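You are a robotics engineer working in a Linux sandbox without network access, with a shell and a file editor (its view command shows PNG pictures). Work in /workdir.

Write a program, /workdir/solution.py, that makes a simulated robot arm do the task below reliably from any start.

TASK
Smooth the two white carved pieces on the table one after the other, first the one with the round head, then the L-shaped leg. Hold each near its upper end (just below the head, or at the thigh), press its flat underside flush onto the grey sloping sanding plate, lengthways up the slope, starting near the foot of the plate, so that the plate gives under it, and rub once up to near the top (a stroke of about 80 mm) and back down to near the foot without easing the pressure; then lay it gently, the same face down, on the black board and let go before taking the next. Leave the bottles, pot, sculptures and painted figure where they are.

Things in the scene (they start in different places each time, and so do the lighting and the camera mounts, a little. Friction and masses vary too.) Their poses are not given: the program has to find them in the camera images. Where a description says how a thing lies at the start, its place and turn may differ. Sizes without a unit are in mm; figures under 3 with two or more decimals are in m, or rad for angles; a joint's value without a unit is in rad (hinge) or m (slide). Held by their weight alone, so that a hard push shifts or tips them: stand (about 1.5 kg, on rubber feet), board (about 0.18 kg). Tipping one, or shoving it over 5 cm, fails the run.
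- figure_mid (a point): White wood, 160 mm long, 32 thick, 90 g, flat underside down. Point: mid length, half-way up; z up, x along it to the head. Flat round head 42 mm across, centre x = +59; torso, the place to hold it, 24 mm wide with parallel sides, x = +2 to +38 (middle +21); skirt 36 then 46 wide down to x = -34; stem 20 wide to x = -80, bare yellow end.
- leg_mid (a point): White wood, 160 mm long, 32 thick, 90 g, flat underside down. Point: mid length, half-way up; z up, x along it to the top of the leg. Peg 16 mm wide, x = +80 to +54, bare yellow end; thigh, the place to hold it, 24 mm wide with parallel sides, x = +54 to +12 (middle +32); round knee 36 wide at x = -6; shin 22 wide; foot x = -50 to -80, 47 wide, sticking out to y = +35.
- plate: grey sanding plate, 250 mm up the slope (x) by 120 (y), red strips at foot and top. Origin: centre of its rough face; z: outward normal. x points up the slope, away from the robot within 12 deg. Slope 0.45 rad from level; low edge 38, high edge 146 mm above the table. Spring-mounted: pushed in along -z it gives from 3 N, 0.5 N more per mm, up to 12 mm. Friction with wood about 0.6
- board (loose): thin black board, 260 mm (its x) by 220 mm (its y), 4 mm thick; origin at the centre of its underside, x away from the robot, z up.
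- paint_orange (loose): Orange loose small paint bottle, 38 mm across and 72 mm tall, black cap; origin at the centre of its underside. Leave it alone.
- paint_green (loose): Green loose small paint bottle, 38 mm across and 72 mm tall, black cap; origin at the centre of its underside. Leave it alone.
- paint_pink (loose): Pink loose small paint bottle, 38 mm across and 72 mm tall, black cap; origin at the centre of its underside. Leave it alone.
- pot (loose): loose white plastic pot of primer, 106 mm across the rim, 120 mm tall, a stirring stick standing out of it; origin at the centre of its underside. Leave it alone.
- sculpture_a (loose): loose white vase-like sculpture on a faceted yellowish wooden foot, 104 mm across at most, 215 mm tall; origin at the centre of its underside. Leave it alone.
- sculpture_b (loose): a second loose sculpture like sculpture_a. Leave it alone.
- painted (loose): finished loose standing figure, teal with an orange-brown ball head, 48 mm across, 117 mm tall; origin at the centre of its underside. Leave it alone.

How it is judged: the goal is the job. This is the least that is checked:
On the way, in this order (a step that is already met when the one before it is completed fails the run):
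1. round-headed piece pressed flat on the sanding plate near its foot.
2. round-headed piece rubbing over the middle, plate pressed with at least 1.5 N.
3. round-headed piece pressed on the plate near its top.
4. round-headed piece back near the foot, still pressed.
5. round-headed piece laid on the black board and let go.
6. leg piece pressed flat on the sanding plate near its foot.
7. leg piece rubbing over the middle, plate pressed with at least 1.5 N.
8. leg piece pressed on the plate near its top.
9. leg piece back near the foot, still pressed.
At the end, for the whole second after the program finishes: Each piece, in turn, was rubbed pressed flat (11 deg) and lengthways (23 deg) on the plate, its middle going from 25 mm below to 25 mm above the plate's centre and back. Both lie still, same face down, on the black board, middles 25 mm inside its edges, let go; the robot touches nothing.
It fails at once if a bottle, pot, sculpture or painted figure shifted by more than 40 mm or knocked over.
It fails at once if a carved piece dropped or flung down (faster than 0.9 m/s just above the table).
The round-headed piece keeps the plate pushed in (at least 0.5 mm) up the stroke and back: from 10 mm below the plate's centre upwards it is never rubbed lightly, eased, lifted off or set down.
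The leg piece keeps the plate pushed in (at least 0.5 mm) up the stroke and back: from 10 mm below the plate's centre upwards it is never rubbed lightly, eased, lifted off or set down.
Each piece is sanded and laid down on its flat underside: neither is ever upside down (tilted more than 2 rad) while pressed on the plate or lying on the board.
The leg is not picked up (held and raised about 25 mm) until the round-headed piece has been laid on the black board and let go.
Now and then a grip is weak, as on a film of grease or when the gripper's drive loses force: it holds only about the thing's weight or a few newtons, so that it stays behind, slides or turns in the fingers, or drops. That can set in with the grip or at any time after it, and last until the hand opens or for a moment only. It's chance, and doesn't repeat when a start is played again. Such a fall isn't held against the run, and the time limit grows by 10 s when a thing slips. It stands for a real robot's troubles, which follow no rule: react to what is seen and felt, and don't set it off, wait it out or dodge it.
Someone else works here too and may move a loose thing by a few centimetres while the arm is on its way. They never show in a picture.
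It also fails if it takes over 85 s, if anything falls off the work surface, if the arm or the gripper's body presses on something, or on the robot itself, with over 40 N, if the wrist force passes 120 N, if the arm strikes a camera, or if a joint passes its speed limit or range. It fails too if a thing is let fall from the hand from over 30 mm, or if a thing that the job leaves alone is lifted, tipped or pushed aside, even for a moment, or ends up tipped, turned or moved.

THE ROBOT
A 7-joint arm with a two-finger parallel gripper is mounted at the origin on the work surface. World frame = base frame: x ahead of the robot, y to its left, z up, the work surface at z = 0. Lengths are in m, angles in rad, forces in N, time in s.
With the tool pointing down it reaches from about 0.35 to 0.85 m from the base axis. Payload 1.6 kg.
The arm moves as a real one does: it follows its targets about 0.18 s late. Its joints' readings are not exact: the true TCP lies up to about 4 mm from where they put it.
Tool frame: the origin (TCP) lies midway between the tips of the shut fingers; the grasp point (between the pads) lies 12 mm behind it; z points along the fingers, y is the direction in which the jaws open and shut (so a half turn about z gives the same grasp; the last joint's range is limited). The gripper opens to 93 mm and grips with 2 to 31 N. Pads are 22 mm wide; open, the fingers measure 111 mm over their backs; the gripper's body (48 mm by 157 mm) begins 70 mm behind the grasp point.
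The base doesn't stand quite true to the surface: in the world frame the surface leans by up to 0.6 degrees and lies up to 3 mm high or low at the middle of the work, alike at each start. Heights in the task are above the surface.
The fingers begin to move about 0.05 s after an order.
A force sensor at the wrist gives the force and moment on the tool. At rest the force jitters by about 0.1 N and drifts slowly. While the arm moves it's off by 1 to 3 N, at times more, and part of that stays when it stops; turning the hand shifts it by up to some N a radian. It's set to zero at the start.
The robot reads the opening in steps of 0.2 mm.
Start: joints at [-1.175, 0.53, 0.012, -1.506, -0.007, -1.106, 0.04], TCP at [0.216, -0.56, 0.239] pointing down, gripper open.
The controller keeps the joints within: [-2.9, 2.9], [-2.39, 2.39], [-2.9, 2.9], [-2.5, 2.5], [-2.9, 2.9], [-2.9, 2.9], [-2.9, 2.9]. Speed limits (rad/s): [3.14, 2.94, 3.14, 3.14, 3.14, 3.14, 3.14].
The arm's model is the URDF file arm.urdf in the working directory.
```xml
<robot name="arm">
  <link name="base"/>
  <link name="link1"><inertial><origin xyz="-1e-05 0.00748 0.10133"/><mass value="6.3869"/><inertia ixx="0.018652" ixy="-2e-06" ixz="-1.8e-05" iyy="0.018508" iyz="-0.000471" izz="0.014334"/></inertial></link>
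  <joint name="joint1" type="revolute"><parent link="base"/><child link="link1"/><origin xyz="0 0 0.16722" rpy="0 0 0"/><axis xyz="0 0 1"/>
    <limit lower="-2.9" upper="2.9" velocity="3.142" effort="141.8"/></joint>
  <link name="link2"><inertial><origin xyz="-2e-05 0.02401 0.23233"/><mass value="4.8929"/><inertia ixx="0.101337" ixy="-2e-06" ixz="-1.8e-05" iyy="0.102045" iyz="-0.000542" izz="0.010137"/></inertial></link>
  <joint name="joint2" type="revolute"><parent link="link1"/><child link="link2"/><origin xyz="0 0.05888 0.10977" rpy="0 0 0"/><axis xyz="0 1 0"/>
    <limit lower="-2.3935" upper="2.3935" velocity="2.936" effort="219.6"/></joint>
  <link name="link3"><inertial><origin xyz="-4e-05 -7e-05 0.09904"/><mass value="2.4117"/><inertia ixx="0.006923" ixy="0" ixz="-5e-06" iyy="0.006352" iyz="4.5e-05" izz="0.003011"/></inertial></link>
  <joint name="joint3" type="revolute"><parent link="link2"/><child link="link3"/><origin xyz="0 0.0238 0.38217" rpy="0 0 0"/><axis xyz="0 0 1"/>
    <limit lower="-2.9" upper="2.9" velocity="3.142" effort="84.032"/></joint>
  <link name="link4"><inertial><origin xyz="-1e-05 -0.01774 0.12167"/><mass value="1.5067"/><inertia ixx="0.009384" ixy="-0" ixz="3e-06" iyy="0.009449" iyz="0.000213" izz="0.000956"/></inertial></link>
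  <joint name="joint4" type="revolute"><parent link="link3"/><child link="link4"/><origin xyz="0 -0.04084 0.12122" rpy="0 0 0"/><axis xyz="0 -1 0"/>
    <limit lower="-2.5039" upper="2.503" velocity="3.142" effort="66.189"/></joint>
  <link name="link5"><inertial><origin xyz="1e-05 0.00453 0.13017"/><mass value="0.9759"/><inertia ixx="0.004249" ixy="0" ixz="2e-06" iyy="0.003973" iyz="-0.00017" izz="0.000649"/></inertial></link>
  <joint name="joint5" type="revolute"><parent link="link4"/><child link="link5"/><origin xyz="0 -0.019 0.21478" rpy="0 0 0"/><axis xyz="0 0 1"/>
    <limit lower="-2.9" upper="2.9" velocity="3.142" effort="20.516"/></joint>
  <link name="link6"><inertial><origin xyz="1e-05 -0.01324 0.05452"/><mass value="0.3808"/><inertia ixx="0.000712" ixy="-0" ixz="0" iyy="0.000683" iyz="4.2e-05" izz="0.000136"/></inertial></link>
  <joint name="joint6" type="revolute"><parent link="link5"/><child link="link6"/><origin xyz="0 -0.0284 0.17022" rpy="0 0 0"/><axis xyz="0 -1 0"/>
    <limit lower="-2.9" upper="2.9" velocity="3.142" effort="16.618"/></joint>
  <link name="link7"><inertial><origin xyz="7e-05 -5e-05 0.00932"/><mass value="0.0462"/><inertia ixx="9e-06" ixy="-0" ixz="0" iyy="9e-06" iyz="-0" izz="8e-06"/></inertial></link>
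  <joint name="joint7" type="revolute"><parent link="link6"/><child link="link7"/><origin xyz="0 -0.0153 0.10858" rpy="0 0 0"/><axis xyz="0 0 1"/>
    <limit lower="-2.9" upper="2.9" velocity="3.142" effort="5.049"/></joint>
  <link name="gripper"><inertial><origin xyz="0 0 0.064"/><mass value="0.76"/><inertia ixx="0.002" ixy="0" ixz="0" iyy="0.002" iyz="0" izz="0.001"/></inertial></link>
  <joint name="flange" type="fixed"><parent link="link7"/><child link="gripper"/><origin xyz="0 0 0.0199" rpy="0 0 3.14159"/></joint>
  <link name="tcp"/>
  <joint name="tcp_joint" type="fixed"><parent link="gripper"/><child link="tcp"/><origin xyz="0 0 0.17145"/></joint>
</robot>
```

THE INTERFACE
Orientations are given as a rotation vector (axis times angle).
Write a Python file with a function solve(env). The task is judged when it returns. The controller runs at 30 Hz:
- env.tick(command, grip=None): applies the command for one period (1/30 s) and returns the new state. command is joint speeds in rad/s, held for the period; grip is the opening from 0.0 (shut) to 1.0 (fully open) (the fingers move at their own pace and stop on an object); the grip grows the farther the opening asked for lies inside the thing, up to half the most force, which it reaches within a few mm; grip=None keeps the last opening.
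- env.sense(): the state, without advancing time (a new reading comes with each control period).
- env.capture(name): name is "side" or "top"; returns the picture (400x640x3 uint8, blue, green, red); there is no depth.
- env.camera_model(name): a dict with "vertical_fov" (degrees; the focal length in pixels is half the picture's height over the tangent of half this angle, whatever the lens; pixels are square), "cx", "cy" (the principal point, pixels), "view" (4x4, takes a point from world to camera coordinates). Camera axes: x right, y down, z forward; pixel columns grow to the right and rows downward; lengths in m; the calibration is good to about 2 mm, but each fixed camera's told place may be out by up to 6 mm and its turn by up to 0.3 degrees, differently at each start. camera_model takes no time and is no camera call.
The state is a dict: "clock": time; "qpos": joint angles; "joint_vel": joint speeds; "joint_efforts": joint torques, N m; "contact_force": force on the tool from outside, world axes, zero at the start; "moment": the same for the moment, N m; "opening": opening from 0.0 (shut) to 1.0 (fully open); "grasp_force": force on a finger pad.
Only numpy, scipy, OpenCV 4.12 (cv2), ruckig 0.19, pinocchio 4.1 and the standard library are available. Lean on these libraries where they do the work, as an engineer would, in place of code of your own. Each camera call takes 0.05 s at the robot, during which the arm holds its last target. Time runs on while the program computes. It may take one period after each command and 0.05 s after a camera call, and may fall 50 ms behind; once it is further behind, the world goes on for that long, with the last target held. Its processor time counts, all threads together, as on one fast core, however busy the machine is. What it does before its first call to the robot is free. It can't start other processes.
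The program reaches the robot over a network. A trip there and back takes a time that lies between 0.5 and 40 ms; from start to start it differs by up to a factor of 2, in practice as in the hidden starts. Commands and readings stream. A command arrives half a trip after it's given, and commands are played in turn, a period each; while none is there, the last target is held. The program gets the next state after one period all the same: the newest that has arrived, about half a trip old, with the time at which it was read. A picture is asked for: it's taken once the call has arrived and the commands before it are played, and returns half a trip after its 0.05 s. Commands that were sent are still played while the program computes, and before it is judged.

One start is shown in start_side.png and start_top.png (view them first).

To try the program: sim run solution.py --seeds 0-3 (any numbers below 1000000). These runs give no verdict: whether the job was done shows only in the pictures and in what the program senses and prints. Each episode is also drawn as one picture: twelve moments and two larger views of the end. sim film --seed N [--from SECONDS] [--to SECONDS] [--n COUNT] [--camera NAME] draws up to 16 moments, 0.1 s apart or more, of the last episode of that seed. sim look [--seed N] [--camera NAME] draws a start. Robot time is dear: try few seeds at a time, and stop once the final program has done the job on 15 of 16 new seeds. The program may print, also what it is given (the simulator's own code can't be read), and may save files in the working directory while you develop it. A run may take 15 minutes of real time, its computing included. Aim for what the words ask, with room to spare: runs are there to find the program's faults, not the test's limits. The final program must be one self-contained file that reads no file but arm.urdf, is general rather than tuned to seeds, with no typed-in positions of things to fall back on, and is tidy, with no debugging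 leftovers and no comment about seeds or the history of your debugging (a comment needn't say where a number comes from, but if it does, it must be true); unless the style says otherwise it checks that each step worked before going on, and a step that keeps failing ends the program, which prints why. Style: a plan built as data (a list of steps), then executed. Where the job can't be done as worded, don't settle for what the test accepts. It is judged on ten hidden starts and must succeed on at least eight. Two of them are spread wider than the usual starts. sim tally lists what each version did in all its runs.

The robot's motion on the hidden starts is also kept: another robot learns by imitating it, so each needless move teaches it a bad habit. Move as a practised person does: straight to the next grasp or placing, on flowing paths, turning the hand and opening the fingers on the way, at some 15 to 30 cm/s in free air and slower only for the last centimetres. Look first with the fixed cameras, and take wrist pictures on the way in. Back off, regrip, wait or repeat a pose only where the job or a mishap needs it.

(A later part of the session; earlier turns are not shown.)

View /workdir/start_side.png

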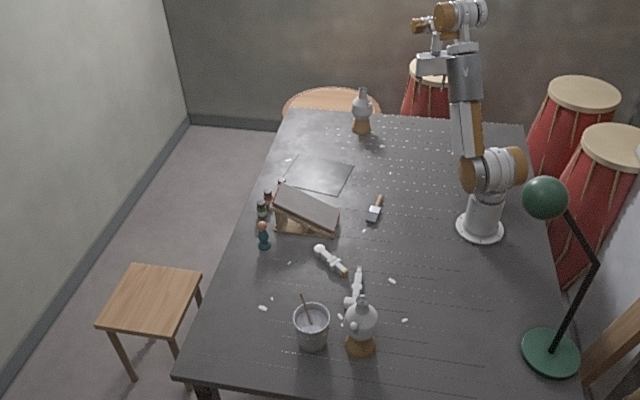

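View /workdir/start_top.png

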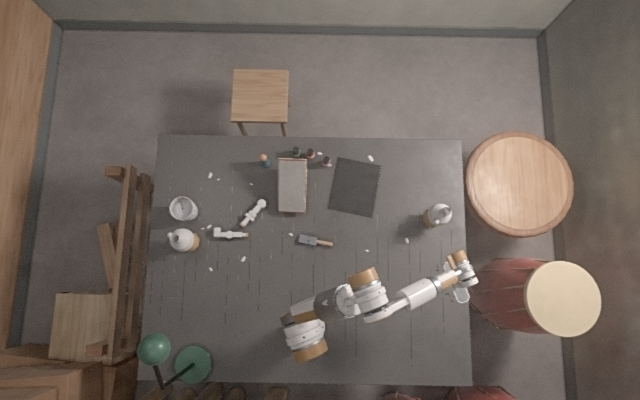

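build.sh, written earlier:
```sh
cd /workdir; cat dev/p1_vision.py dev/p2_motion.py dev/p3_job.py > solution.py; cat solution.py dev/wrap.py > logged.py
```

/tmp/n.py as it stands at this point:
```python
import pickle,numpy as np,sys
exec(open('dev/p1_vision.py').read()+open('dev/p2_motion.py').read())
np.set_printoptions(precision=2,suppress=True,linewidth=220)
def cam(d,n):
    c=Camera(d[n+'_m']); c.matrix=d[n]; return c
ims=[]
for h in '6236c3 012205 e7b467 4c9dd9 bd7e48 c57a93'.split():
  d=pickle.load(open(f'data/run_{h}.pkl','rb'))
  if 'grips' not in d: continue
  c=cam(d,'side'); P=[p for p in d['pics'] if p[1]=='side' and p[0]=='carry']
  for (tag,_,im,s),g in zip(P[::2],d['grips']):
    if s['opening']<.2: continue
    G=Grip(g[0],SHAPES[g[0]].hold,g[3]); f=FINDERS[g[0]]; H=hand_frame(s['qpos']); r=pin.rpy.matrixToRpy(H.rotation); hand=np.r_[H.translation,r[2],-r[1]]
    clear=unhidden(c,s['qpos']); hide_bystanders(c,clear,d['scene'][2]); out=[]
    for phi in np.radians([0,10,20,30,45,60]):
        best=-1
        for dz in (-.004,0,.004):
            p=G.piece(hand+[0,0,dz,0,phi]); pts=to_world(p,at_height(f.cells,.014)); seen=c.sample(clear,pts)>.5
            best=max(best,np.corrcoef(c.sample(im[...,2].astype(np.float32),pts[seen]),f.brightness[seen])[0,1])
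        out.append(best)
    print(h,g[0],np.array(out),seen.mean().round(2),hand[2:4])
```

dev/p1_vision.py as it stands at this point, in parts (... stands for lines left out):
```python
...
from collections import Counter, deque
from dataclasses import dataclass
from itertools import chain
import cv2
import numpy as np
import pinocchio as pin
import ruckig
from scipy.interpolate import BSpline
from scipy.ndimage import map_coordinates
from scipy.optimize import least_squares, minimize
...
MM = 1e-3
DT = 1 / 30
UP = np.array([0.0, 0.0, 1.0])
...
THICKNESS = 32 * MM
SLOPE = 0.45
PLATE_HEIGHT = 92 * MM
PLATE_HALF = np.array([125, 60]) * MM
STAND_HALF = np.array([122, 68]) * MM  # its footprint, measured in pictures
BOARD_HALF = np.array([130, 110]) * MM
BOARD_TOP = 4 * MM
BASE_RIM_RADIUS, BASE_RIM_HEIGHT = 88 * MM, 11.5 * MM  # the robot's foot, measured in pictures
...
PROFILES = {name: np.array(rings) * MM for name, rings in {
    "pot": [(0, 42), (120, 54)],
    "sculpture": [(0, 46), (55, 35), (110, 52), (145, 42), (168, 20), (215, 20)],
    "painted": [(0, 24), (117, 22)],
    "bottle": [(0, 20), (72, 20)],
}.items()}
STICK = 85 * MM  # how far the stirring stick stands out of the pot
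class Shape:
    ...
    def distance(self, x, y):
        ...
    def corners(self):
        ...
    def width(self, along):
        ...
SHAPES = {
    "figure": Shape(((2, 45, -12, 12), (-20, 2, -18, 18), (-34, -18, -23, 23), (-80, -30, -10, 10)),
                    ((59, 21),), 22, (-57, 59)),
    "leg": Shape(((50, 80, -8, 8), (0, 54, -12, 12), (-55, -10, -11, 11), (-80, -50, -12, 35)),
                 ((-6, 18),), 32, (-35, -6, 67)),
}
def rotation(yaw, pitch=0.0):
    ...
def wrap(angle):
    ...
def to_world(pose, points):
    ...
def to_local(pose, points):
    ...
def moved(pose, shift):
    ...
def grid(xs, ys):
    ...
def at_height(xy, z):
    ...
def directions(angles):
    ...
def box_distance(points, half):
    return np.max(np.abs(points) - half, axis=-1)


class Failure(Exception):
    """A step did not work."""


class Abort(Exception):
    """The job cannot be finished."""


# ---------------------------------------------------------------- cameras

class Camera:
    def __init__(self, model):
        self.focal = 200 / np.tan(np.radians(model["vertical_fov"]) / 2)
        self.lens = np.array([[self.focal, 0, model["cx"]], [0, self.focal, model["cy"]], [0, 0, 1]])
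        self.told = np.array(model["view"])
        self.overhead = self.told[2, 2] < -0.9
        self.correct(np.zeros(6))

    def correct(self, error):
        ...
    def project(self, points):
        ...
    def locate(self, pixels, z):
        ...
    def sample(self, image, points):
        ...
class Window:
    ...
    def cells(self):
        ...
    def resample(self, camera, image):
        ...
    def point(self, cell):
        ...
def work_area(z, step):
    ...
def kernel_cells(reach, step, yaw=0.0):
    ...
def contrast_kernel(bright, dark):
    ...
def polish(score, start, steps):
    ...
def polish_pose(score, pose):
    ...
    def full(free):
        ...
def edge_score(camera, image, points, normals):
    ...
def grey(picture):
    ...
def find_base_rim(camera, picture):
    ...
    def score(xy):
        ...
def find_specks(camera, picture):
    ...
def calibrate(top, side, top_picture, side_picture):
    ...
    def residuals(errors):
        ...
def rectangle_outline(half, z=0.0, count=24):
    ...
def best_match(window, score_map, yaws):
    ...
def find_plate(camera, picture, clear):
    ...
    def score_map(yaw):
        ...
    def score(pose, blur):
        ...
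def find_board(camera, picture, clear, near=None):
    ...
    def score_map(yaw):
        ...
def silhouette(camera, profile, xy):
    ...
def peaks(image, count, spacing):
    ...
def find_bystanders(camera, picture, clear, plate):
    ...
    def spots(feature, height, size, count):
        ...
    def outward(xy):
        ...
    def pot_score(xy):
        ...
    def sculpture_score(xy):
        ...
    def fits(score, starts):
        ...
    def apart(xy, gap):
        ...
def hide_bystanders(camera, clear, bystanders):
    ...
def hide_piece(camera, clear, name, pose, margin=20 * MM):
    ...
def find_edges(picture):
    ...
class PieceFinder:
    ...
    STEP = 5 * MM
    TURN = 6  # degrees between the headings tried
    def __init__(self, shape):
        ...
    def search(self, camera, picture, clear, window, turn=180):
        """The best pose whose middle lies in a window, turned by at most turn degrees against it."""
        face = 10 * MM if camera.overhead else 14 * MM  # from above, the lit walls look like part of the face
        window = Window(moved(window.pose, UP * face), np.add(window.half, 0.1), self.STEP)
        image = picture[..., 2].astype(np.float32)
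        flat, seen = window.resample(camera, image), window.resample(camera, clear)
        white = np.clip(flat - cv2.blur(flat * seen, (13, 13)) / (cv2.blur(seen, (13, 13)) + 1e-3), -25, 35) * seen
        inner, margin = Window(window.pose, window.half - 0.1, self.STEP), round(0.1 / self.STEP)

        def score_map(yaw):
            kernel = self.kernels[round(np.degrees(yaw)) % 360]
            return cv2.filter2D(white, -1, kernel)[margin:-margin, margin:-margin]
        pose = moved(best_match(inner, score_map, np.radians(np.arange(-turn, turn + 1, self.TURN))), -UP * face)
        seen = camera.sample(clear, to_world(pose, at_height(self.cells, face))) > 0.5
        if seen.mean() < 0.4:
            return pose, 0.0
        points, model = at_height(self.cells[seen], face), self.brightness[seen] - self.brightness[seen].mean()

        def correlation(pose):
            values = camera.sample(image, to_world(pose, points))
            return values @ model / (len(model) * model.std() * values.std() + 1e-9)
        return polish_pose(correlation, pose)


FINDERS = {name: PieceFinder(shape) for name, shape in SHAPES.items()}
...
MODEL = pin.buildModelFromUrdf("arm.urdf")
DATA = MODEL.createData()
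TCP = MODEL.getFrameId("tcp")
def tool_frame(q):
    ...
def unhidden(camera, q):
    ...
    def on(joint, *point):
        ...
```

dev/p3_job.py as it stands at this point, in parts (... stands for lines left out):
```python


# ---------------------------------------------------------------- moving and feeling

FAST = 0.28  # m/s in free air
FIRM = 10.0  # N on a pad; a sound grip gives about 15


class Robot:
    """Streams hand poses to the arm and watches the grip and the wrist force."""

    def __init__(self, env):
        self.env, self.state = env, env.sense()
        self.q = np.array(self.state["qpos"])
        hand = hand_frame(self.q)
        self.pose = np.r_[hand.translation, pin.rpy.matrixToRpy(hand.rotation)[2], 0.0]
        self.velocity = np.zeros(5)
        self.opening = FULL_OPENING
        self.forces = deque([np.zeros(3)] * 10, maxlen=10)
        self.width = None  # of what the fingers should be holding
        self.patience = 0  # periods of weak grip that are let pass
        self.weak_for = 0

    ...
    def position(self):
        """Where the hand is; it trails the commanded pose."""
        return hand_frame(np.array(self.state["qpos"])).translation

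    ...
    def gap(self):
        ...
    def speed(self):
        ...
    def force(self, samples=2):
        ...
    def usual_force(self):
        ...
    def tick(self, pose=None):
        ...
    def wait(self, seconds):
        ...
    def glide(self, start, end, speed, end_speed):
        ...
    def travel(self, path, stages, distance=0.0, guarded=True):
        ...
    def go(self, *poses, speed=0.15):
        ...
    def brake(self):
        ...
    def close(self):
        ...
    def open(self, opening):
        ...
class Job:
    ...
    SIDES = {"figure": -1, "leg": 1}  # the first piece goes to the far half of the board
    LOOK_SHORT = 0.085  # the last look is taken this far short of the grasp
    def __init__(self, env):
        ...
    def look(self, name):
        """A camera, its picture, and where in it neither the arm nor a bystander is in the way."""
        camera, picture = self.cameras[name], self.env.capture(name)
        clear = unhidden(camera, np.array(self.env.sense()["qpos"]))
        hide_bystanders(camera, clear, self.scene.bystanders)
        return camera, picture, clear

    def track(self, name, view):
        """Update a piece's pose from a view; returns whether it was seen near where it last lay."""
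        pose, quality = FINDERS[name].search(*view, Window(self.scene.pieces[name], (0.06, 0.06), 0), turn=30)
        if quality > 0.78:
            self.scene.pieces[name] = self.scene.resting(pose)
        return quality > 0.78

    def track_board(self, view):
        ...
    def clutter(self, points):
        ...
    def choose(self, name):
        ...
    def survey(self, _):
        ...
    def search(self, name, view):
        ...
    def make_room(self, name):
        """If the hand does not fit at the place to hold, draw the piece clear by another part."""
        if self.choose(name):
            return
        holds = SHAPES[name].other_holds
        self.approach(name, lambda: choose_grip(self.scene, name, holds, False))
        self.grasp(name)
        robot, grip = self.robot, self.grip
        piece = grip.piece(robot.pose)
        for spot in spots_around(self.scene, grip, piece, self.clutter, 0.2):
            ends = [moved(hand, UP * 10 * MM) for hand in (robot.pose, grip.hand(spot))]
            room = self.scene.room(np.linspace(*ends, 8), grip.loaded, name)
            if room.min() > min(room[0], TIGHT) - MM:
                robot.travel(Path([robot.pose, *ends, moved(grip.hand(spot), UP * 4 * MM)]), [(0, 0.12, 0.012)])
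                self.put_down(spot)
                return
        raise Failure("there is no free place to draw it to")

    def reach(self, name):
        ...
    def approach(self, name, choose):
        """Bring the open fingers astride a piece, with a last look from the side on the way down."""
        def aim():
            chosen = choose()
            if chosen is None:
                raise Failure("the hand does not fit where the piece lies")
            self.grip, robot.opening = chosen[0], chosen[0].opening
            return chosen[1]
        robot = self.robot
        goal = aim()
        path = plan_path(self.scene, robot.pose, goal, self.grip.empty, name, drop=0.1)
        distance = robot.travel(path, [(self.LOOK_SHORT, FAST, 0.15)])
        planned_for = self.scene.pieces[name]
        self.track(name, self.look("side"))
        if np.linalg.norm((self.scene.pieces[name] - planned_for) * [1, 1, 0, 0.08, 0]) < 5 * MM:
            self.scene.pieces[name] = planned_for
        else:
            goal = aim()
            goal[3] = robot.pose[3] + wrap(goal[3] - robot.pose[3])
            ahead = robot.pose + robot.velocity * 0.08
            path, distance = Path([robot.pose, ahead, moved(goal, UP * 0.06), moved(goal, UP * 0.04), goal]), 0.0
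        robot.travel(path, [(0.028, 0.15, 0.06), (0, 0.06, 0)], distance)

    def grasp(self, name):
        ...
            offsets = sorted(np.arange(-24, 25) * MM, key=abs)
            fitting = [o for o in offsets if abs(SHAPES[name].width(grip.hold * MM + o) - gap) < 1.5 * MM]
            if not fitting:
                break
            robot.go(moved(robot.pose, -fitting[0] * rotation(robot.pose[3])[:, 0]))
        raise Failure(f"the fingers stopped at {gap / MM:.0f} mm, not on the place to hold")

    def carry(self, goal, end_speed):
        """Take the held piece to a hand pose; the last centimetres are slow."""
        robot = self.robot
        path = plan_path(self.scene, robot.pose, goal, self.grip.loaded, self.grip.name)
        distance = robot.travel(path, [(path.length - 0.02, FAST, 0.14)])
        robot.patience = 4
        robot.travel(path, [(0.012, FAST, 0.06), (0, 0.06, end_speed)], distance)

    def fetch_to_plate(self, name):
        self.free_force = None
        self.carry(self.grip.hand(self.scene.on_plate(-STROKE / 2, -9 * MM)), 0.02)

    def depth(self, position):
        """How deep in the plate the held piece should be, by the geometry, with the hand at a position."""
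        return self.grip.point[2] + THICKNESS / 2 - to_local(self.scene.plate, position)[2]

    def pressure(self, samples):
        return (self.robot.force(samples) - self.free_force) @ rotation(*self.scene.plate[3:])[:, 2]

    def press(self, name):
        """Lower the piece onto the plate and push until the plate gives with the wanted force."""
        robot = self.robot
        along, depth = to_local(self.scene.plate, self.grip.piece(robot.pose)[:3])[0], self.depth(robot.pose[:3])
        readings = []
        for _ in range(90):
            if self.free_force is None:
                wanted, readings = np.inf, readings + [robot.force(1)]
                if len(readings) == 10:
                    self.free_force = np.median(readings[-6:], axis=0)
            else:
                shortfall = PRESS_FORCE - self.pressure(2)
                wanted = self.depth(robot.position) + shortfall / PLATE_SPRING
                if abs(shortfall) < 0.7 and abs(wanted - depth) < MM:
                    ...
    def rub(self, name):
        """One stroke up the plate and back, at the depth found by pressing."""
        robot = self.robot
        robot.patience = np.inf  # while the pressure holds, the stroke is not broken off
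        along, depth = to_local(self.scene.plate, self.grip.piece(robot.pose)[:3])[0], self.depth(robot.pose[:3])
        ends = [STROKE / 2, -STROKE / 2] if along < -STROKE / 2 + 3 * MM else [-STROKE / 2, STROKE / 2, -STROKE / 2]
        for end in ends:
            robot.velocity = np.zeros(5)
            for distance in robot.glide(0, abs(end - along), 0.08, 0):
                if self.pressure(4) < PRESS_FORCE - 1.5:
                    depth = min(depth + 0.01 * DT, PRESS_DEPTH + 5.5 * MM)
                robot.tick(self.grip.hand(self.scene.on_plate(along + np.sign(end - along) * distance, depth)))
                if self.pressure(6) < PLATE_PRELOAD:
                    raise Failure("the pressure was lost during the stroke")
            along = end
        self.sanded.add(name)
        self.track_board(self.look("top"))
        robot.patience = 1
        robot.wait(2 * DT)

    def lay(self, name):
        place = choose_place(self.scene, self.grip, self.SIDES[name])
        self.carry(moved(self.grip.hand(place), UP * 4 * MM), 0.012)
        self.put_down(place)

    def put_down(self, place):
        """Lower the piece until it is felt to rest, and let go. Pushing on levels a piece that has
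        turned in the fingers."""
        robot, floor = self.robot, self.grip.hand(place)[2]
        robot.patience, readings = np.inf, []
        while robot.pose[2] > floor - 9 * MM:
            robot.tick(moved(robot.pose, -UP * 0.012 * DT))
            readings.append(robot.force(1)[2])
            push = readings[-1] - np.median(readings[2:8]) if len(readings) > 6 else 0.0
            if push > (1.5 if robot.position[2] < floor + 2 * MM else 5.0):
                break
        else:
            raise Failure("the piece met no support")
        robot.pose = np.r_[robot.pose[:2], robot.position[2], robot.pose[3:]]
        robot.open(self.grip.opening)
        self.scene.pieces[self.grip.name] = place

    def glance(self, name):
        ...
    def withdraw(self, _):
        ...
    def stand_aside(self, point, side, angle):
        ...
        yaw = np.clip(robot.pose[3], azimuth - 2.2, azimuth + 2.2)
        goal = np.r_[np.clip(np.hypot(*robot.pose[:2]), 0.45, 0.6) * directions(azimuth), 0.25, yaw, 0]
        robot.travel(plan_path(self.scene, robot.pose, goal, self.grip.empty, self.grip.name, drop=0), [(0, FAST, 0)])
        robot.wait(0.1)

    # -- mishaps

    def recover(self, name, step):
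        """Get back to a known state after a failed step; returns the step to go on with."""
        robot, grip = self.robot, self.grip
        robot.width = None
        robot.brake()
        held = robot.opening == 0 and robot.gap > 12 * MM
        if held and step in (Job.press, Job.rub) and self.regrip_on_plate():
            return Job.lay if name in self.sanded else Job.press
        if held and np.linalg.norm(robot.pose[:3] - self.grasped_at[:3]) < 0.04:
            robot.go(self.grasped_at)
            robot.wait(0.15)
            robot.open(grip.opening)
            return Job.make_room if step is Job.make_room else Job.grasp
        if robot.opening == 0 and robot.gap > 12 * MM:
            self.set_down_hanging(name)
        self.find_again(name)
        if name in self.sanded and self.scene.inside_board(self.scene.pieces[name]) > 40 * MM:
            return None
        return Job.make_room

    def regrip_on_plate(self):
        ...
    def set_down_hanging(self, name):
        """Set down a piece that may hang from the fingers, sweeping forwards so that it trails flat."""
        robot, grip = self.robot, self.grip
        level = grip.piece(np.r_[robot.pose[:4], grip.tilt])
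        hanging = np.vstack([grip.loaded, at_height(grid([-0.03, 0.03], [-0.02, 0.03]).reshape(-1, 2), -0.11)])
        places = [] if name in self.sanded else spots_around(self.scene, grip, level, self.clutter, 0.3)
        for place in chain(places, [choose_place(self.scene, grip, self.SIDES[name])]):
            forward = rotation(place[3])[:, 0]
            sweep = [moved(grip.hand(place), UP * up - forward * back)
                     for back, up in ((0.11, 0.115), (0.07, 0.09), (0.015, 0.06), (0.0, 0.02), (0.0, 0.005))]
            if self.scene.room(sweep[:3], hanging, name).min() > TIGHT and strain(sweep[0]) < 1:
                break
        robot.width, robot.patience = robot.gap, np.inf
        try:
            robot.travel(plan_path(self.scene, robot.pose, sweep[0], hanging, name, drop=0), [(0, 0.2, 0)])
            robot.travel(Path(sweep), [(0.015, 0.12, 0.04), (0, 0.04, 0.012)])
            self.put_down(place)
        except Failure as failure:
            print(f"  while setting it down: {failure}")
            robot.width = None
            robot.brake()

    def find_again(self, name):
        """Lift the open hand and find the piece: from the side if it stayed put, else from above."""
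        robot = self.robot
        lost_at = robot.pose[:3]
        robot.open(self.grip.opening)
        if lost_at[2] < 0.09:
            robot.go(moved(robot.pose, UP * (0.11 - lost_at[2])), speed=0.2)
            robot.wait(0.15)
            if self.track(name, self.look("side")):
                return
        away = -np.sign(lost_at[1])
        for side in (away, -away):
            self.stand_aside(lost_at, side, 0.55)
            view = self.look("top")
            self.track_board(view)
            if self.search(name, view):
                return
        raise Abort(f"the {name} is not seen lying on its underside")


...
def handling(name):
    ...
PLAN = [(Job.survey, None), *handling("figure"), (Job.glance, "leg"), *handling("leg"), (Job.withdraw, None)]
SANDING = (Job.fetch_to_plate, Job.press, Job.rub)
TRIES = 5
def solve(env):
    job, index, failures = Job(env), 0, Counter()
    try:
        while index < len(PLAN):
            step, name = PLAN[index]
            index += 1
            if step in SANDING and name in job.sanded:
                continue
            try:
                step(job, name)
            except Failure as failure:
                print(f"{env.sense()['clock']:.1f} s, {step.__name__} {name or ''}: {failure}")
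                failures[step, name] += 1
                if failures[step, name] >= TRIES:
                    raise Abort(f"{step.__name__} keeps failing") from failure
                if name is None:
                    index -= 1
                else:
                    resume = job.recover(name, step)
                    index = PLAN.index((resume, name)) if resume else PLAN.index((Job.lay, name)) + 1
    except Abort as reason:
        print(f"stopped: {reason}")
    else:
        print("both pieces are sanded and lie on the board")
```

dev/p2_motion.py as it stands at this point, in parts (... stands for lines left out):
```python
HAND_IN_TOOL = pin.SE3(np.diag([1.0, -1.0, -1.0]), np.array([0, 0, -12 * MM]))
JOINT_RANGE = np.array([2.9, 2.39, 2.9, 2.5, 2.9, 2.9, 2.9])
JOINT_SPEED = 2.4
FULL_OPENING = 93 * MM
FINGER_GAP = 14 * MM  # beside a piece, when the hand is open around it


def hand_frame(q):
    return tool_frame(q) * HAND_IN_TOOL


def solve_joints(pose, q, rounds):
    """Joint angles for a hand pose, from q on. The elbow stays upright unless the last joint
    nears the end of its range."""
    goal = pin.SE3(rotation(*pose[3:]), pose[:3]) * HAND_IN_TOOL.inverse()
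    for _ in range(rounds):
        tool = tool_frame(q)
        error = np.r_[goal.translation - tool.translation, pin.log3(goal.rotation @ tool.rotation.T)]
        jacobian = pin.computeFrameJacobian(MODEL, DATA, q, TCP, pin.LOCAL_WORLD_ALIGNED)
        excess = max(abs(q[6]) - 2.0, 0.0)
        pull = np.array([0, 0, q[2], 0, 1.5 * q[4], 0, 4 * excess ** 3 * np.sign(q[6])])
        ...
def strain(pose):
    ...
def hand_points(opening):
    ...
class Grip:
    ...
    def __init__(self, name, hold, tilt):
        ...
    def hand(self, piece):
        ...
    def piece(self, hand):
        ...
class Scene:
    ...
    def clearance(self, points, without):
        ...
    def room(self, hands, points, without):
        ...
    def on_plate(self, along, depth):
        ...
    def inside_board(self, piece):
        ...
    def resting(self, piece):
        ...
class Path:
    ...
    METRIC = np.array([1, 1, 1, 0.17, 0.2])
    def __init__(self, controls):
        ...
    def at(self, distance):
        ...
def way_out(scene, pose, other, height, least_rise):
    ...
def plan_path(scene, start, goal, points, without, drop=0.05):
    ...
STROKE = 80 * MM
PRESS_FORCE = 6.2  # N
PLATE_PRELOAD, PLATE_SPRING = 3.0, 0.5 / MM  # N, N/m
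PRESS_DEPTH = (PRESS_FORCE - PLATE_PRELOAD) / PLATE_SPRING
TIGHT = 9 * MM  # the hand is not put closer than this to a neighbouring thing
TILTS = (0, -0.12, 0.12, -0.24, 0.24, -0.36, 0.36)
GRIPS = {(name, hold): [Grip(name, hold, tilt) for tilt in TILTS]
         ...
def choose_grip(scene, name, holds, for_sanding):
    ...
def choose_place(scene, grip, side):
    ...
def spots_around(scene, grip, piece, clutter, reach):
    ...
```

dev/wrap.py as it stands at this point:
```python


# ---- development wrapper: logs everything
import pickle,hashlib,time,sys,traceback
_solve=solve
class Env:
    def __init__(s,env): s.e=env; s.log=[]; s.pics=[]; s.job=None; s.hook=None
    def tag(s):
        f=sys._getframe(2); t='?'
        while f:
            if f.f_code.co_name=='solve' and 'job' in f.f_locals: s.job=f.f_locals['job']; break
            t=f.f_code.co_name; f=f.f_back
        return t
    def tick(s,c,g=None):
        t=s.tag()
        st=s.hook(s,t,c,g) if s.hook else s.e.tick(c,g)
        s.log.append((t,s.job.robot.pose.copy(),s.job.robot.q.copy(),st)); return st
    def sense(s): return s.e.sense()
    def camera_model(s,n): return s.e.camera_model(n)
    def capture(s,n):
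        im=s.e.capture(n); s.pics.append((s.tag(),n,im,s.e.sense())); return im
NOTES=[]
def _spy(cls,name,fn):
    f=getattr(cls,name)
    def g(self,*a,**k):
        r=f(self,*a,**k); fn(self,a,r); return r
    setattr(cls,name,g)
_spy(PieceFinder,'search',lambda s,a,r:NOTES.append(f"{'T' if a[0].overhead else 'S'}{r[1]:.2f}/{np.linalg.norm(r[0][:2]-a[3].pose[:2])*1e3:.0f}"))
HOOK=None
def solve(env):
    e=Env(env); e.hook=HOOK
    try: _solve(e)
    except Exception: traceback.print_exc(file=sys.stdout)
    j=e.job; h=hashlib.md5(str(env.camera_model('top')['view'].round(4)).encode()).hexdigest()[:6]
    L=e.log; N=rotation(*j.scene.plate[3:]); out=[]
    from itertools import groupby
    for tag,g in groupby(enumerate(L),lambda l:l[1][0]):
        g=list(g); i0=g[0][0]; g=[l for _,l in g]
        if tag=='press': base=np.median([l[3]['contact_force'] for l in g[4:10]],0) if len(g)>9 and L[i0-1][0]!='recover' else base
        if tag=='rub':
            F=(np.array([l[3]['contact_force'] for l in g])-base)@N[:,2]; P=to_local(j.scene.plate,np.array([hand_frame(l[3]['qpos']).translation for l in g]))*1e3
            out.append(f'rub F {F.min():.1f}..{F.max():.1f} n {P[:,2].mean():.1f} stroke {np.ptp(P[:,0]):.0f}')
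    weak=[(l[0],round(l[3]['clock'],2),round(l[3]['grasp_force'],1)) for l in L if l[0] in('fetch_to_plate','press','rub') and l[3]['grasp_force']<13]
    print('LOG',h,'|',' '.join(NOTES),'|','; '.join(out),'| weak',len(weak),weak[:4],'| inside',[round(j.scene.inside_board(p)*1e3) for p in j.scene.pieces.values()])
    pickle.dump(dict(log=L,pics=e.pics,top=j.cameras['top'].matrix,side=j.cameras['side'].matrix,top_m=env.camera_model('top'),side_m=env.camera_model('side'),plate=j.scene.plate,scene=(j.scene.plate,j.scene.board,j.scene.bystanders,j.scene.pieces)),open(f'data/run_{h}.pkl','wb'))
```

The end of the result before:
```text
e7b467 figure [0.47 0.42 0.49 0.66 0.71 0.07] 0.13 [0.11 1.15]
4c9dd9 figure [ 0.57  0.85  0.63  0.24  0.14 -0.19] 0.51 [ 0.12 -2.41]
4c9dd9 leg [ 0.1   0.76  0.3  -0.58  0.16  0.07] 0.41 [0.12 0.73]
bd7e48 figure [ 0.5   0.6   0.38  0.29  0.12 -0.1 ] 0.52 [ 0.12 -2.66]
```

```bash
cd /workdir; cat > /tmp/n2.py <<'E'
import pickle,numpy as np,sys
exec(open('dev/p1_vision.py').read()+open('dev/p2_motion.py').read())
np.set_printoptions(precision=2,suppress=True,linewidth=220)
def cam(d,n):
    c=Camera(d[n+'_m']); c.matrix=d[n]; return c
for h in 'e7b467 4c9dd9 bd7e48'.split():
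  d=pickle.load(open(f'data/run_{h}.pkl','rb'))
  c=cam(d,'side'); P=[p for p in d['pics'] if p[1]=='side' and p[0] in('carry','carry2','close')]
  for (tag,_,im,s) in P:
    if s['opening']<.2 or s['opening']>.3: continue
    g=d['grips'][int(s['clock']>22)]; G=Grip(g[0],SHAPES[g[0]].hold,g[3]); f=FINDERS[g[0]]; out=[]
    for tau in (-.03,0,.03,.05,.07,.1):
        q=s['qpos']-tau*s['joint_vel']; H=hand_frame(q); r=pin.rpy.matrixToRpy(H.rotation); hand=np.r_[H.translation,r[2],-r[1]]
        clear=unhidden(c,q); p=G.piece(hand); pts=to_world(p,at_height(f.cells,.014)); seen=c.sample(clear,pts)>.5
        out.append(np.corrcoef(c.sample(im[...,2].astype(np.float32),pts[seen]),f.brightness[seen])[0,1])
    print(h,tag,g[0],np.array(out),seen.mean().round(2),hand[2:4],np.abs(s['joint_vel']).max().round(2))
E
python3 /tmp/n2.py
```

```text
e7b467 close figure [0.89 0.9  0.9  0.89 0.89 0.89] 0.27 [0.02 1.24] 0.0
e7b467 carry figure [0.04 0.37 0.71 0.93 0.84 0.5 ] 0.26 [0.09 1.19] 0.4
e7b467 carry figure [0.25 0.35 0.44 0.47 0.5  0.53] 0.66 [0.15 0.03] 0.3
e7b467 carry2 figure [0.81 0.81 0.81 0.81 0.81 0.81] 0.67 [ 0.12 -0.09] 0.0
4c9dd9 close figure [0.89 0.89 0.89 0.89 0.88 0.88] 0.49 [ 0.02 -2.43] 0.0
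4c9dd9 carry figure [-0.05  0.27  0.8   0.88  0.68  0.2 ] 0.49 [ 0.1  -2.42] 0.34
4c9dd9 carry figure [0.3  0.37 0.43 0.46 0.47 0.45] 0.68 [ 0.18 -0.18] 0.65
4c9dd9 carry2 figure [0.11 0.37 0.64 0.69 0.62 0.42] 0.74 [0.2  0.05] 0.65
4c9dd9 carry2 figure [-0.19  0.05  0.4   0.67  0.82  0.57] 0.71 [0.15 0.15] 0.31
4c9dd9 close leg [0.91 0.91 0.91 0.91 0.91 0.91] 0.48 [0.02 0.76] 0.0
4c9dd9 carry leg [-0.25 -0.06  0.43  0.79  0.88  0.46] 0.48 [0.1  0.74] 0.47
4c9dd9 carry leg [-0.14 -0.15 -0.05  0.02  0.13  0.3 ] 0.65 [ 0.15 -0.03] 0.19
4c9dd9 carry2 leg [0.16 0.31 0.49 0.53 0.49 0.32] 0.73 [0.2  0.03] 0.67
4c9dd9 carry2 leg [-0.14  0.11  0.49  0.69  0.72  0.44] 0.76 [0.14 0.15] 0.32
bd7e48 close figure [0.44 0.45 0.46 0.46 0.46 0.47] 0.5 [ 0.02 -2.64] 0.0
bd7e48 carry figure [-0.03  0.3   0.63  0.61  0.36 -0.01] 0.51 [ 0.1  -2.65] 0.44
bd7e48 carry figure [0.08 0.25 0.45 0.57 0.62 0.56] 0.62 [0.18 0.19] 0.53
bd7e48 carry2 figure [0.17 0.44 0.63 0.65 0.59 0.37] 0.7 [0.14 0.05] 0.65
bd7e48 carry2 figure [-0.03  0.19  0.43  0.59  0.67  0.59] 0.66 [ 0.14 -0.04] 0.54
bd7e48 close leg [0.77 0.77 0.77 0.77 0.77 0.77] 0.63 [ 0.02 -2.74] 0.0
```

```bash
cd /workdir; python3 - <<'E'
s=open('dev/p1_vision.py').read()
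a=s.index("        seen = camera.sample(clear, to_world(pose, at_height(self.cells, face))) > 0.5"); b=s.index("FINDERS =")
s=s[:a]+'''        return polish_pose(self.matcher(camera, image, clear, pose, 0.4), pose)

    def matcher(self, camera, image, clear, pose, least_seen):
        """A function that rates poses close to this one by the part of the piece that is in view."""
        points = at_height(self.cells, camera.face)
        seen = camera.sample(clear, to_world(pose, points)) > 0.5
        if seen.mean() < least_seen:
            return lambda pose: 0.0
        points, model = points[seen], self.brightness[seen] - self.brightness[seen].mean()

        def correlation(pose):
            values = camera.sample(image, to_world(pose, points))
            return values @ model / (len(model) * model.std() * values.std() + 1e-9)
        return correlation

    def rate(self, camera, picture, clear, pose):
        """How well the picture shows the piece within a few mm of a pose."""
        match = self.matcher(camera, picture[..., 2].astype(np.float32), clear, pose, 0.15)
        shifts = at_height(grid([-3, 0, 3], [-3, 0, 3]).reshape(-1, 2) * MM, 0.0)
        return max(match(moved(pose, shift)) for shift in shifts)


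'''+s[b:]
s=s.replace('''        face = 10 * MM if camera.overhead else 14 * MM  # from above, the lit walls look like part of the face
        window = Window(moved(window.pose, UP * face),''','''        window = Window(moved(window.pose, UP * camera.face),''')
s=s.replace('''        pose = moved(best_match(inner, score_map, np.radians(np.arange(-turn, turn + 1, self.TURN))), -UP * face)
''','''        pose = best_match(inner, score_map, np.radians(np.arange(-turn, turn + 1, self.TURN)))
        pose[2] -= camera.face
''')
s=s.replace('''        self.overhead = self.told[2, 2] < -0.9
''','''        # How far over a piece's middle its bright outline seems to lie; from above, its walls are bright too.
        self.face = 10 * MM if self.told[2, 2] < -0.9 else 14 * MM
''')
s=s.replace('''class Abort(''','''class Cramped(Failure):
    """The hand does not fit at the piece."""


class Abort(''')
open('dev/p1_vision.py','w').write(s)

s=open('dev/p3_job.py').read()
s=s.replace('''        clear = unhidden(camera, np.array(self.env.sense()["qpos"]))
''','''        clear = unhidden(camera, self.pictured_joints())
''').replace('''    def track(self, name, view):''','''    def pictured_joints(self):
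        """The joint angles at the moment of the picture just returned."""
        state = self.env.sense()
        return np.array(state["qpos"]) - PICTURE_AGE * np.array(state["joint_vel"])

    def track(self, name, view):''').replace("FIRM = 10.0","PICTURE_AGE = 0.055  # s\nFIRM = 10.0")
s=s.replace('''        hand = hand_frame(self.q)
        self.pose = np.r_[hand.translation, pin.rpy.matrixToRpy(hand.rotation)[2], 0.0]
''','''        self.pose = hand_pose(self.q)
''').replace('hand_frame(np.array(self.state["qpos"])).translation','hand_pose(np.array(self.state["qpos"]))[:3]')
s=s.replace('''raise Failure("the hand does not fit where the piece lies")''','''raise Cramped("the hand does not fit where the piece lies")''')
s=s.replace('''        goal = aim()
        path = plan''','''        goal = aim()
        if np.linalg.norm((goal - robot.pose) * Path.METRIC) < 2 * MM:
            return
        path = plan''')
s=s.replace("[(0.028, 0.15, 0.06), (0, 0.06, 0)], distance)","[(0.028, 0.11, 0.06), (0, 0.06, 0)], distance)")
a=s.index("    def carry(");b=s.index("    def depth(")
s=s[:a]+'''    def carry(self, goal, end_speed):
        """Take the held piece to a hand pose; the last centimetres are slow."""
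        robot = self.robot
        path = plan_path(self.scene, robot.pose, goal, self.grip.loaded, self.grip.name)
        distance = 0.0
        if robot.pose[2] < 0.04:
            distance = robot.travel(path, [(path.length - 0.06, 0.15, 0.13)])
            self.check_lift()
        robot.patience = 4
        robot.travel(path, [(0.012, FAST, 0.06), (0, 0.06, end_speed)], distance)

    def check_lift(self):
        """See that the piece has come up level, and has not turned in the fingers with its tail left lying."""
        view, finder = self.look("side"), FINDERS[self.grip.name]
        level = self.grip.piece(hand_pose(self.pictured_joints()))
        as_level, lying = finder.rate(*view, level), self.scene.pieces[self.grip.name]
        if as_level > 0.7:
            return
        for pitch in np.arange(0.08, 0.5, 0.06):
            trailing = np.r_[level[:2], lying[2] + 0.08 * np.sin(pitch), level[3], pitch]
            if finder.rate(*view, trailing) > max(0.7, as_level + 0.2):
                raise Failure("the piece turned in the fingers")

    def fetch_to_plate(self, name):
        self.free_force = None
        self.carry(self.grip.hand(self.scene.on_plate(-STROKE / 2, -9 * MM)), 0.02)

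'''+s[b:]
s=s.replace("moved(grip.hand(spot), UP * 4 * MM)]), [(0, 0.12, 0.012)])","moved(grip.hand(spot), UP * 3 * MM)]), [(0, 0.12, SETTLING)])").replace("UP * 4 * MM), 0.012)","UP * 2.5 * MM), SETTLING)").replace("(0.0, 0.005))","(0.0, 0.003))").replace("(0, 0.04, 0.012)","(0, 0.04, SETTLING)").replace("PICTURE_AGE = 0","SETTLING = 0.007  # m/s while a piece meets the board\nPICTURE_AGE = 0")
a=s.index("        robot.patience, readings = np.inf, []");b=s.index("        robot.open(self.grip.opening)\n        self.scene.pieces[self.grip.name] = place")
s=s[:a]+'''        robot.patience = np.inf
        while robot.pose[2] > floor - 6 * MM:
            robot.tick(moved(robot.pose, -UP * SETTLING * DT))
            push = robot.force(1)[2] - robot.usual_force()[2]
            if push > (1.3 if robot.position[2] < floor + 2 * MM else 5.0):
                break
        robot.pose = np.r_[robot.pose[:2], robot.position[2], robot.pose[3:]]
'''+s[b:]
s=s.replace('''        if held and np.linalg.norm(robot.pose[:3] - self.grasped_at[:3]) < 0.04:
            robot.go(self.grasped_at)
''','''        if held and np.linalg.norm(robot.pose[:3] - self.grasped_at[:3]) < 0.085:
            robot.go(moved(self.grasped_at, UP * (robot.pose[2] - self.grasped_at[2]) / 2), self.grasped_at)
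''')
s=s.replace("    def recover(self, name, step):","    def recover(self, name, step, failure):").replace("job.recover(name, step)","job.recover(name, step, failure)").replace('''        held = robot.opening == 0''','''        if isinstance(failure, Cramped):
            return Job.make_room
        held = robot.opening == 0''')
open('dev/p3_job.py','w').write(s)
s=open('dev/p2_motion.py').read()
s=s.replace('''def hand_frame(q):
    return tool_frame(q) * HAND_IN_TOOL
''','''def hand_frame(q):
    return tool_frame(q) * HAND_IN_TOOL


def hand_pose(q):
    hand = hand_frame(q)
    _, pitch, yaw = pin.rpy.matrixToRpy(hand.rotation)
    return np.r_[hand.translation, yaw, -pitch]
''')
open('dev/p2_motion.py','w').write(s)
s=open('dev/wrap.py').read()
s=s.replace("a[0].overhead","a[0].face<.012").replace("HOOK=None","_spy(PieceFinder,'rate',lambda s,a,r:NOTES.append(f'r{r:.2f}'))\nHOOK=None")
open('dev/wrap.py','w').write(s)
E
sh dev/build.sh; sim run logged.py --seeds 4,6,8,9,10,11,12,14 | grep -v drawn
```

```text
seed 4: ran (38.26 s, 0.57 s of it while the program computed)
  peaks (forces smoothed over 0.04 s; joint_speed as a share of its limit): {'wrist_N': 7.64, 'joint_speed': 0.43}
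  printed:
    both pieces are sanded and lie on the board
    LOG f21b06 | T0.89/186 T0.94/396 S0.88/1 S0.94/2 r0.85 T0.94/0 S0.96/0 r0.75 T0.95/4 T0.96/4 | rub F 5.0..6.6 n 14.7 stroke 79; rub F 5.0..7.1 n 14.3 stroke 79 | weak 0 [] | inside [65, 72]
seed 6: ran (34.35 s, 0.56 s of it while the program computed)
  peaks (forces smoothed over 0.04 s; joint_speed as a share of its limit): {'wrist_N': 7.48, 'joint_speed': 0.51}
  printed:
    both pieces are sanded and lie on the board
    LOG c57a93 | T0.94/502 T0.96/287 S0.92/0 r0.75 T0.96/0 S0.96/0 r0.72 T0.96/5 T0.97/4 | rub F 5.3..7.0 n 15.4 stroke 79; rub F 5.1..6.9 n 15.1 stroke 79 | weak 0 [] | inside [65, 70]
seed 8: ran (37.33 s, 0.47 s of it while the program computed)
  peaks (forces smoothed over 0.04 s; joint_speed as a share of its limit): {'wrist_N': 5.92, 'joint_speed': 0.5}; upsets: ['figure was moved 16 mm at 4.9 s']
  printed:
    both pieces are sanded and lie on the board
    LOG bd7e48 | T0.94/396 T0.96/235 S0.95/15 r0.89 T0.96/1 S0.93/2 r0.93 T0.94/6 T0.95/6 | rub F 5.2..6.8 n 16.1 stroke 79; rub F 5.4..7.4 n 15.3 stroke 79 | weak 0 [] | inside [62, 74]
seed 9: ran (34.46 s, 0.56 s of it while the program computed)
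  peaks (forces smoothed over 0.04 s; joint_speed as a share of its limit): {'wrist_N': 6.07, 'joint_speed': 0.43}; upsets: ['figure was moved 22 mm at 4.4 s']
  printed:
    both pieces are sanded and lie on the board
    LOG 2f7855 | T0.95/459 T0.97/308 S0.95/22 r0.87 T0.96/1 S0.93/1 r0.83 T0.94/1 T0.96/2 | rub F 5.5..7.2 n 18.5 stroke 79; rub F 5.3..6.7 n 16.6 stroke 79 | weak 0 [] | inside [68, 68]
seed 10: ran (39.89 s, 0.56 s of it while the program computed)
  peaks (forces smoothed over 0.04 s; joint_speed as a share of its limit): {'wrist_N': 8.28, 'joint_speed': 0.48}
  printed:
    24.9 s, fetch_to_plate leg: the grip went weak
    both pieces are sanded and lie on the board
    LOG 54f997 | T0.93/301 T0.95/473 S0.93/1 r0.87 T0.95/0 S0.95/1 S0.95/3 r0.90 T0.96/2 T0.96/2 | rub F 5.3..6.9 n 15.3 stroke 79; rub F 3.7..6.9 n 15.0 stroke 80 | weak 2 [('fetch_to_plate', 24.84, 4.9), ('fetch_to_plate', 24.88, 2.8)] | inside [66, 70]
seed 11: ran (34.61 s, 0.55 s of it while the program computed)
  peaks (forces smoothed over 0.04 s; joint_speed as a share of its limit): {'wrist_N': 5.96, 'joint_speed': 0.44}
  printed:
    both pieces are sanded and lie on the board
    LOG e1e943 | T0.94/176 T0.96/358 S0.95/0 r0.89 T0.95/1 S0.96/2 r0.93 T0.95/1 T0.96/2 | rub F 4.9..6.9 n 17.5 stroke 79; rub F 5.1..6.8 n 16.2 stroke 79 | weak 0 [] | inside [67, 69]
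seed 12: ran (36.64 s, 0.57 s of it while the program computed)
  peaks (forces smoothed over 0.04 s; joint_speed as a share of its limit): {'wrist_N': 8.48, 'joint_speed': 0.53}
  printed:
    both pieces are sanded and lie on the board
    LOG c57ca0 | T0.95/339 T0.93/488 S0.95/0 r0.95 T0.95/1 S0.93/2 r0.84 T0.95/1 T0.96/0 | rub F 5.7..7.2 n 16.3 stroke 79; rub F 5.1..7.3 n 15.7 stroke 78 | weak 0 [] | inside [68, 67]
seed 14: ran (35.69 s, 0.54 s of it while the program computed)
  peaks (forces smoothed over 0.04 s; joint_speed as a share of its limit): {'wrist_N': 6.23, 'joint_speed': 0.54}
  printed:
    both pieces are sanded and lie on the board
    LOG eda9b2 | T0.95/191 T0.89/429 S0.97/1 r0.85 T0.87/1 S0.96/2 r0.96 T0.95/4 T0.96/0 | rub F 5.6..6.9 n 15.8 stroke 79; rub F 5.4..7.1 n 16.8 stroke 79 | weak 0 [] | inside [68, 68]
8 run
```

```bash
cd /workdir; python3 dev/plot.py 54f997 17 40 /tmp/a.png
cat > dev/inject.py <<'E'

# development only: loosen the fingers on purpose.  FAULTS = [(step, nth entry, delay s, ticks, opening mm, fake normal force)]
def HOOK(e,tag,c,g):
    if tag!=getattr(e,'last',None): e.last=tag; e.n=0; e.cnt=getattr(e,'cnt',Counter()); e.cnt[tag]+=1
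    e.n+=1
    for st,nth,delay,ticks,op,fake in FAULTS:
        if st==tag and e.cnt[tag]==nth and e.n==round(delay*30)+1: e.act=[ticks,op,fake]; print('inject',st,nth,round(e.e.sense()['clock'],1))
    a=getattr(e,'act',None)
    if a and (a[0]<=0 or g*93>25): e.act=a=None
    if a: a[0]-=1; g=a[1]/93
    s=e.e.tick(c,g)
    if a and a[2] and s['opening']*93>20: s=dict(s,grasp_force=15.5)
    return s
E
inj(){ cat logged.py dev/inject.py > inj.py; echo "FAULTS=$2" >> inj.py; sim run inj.py --seeds $1 | grep -v "^1 run"; }
inj 1 "[('fetch_to_plate',1,1.0,8,30,0),('lay',2,1.1,8,30,0)]"
inj 5 "[('rub',1,0.6,999,23.8,0),('fetch_to_plate',2,0,999,23.85,1)]"
```

View /tmp/a.png

```text
seed 1: ran (44.28 s, 0.97 s of it while the program computed)
  peaks (forces smoothed over 0.04 s; joint_speed as a share of its limit): {'wrist_N': 6.14, 'joint_speed': 0.64}
  printed:
    inject fetch_to_plate 1 7.0
    7.2 s, fetch_to_plate figure: the grip went weak
      while setting it down: the piece left the fingers
    inject lay 2 36.7
    36.9 s, lay leg: the grip went weak
      while setting it down: the piece left the fingers
    stopped: the leg is not seen lying on its underside
    LOG 308448 | T0.95/297 T0.93/445 S0.96/1 r0.94 T0.95/206 S0.96/1 r0.94 T0.93/0 S0.93/1 r0.85 T0.73/229 T0.73/229 | rub F 5.3..7.0 n 15.6 stroke 79; rub F 5.0..6.4 n 16.6 stroke 79 | weak 5 [('fetch_to_plate', 7.11, 0.0), ('fetch_to_plate', 7.14, 0.0), ('fetch_to_plate', 7.17, 0.0), ('fetch_to_plate', 7.21, 0.0)] | inside [69, -643]
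seed 1 drawn, picture: /workdir/pics/film_46_1.png
seed 5: ran (34.78 s, 0.53 s of it while the program computed)
  peaks (forces smoothed over 0.04 s; joint_speed as a share of its limit): {'wrist_N': 9.34, 'joint_speed': 0.34}
  printed:
    inject rub 1 10.8
    12.8 s, rub figure: the grip went weak
    inject fetch_to_plate 2 20.8
    21.5 s, fetch_to_plate leg: the piece turned in the fingers
    both pieces are sanded and lie on the board
    LOG e7b467 | T0.95/332 T0.94/149 S0.96/0 r0.93 T0.94/1 S0.95/1 r0.44 r0.38 r0.51 r0.62 r0.70 r0.95 T0.95/12 T0.96/2 | rub F 5.5..6.9 n 15.6 stroke 79; rub F 5.0..7.0 n 16.6 stroke 79 | weak 55 [('rub', 10.97, 6.6), ('rub', 11.01, 5.3), ('rub', 11.04, 5.4), ('rub', 11.07, 5.3)] | inside [68, 68]
seed 5 drawn, picture: /workdir/pics/film_47_5.png
```

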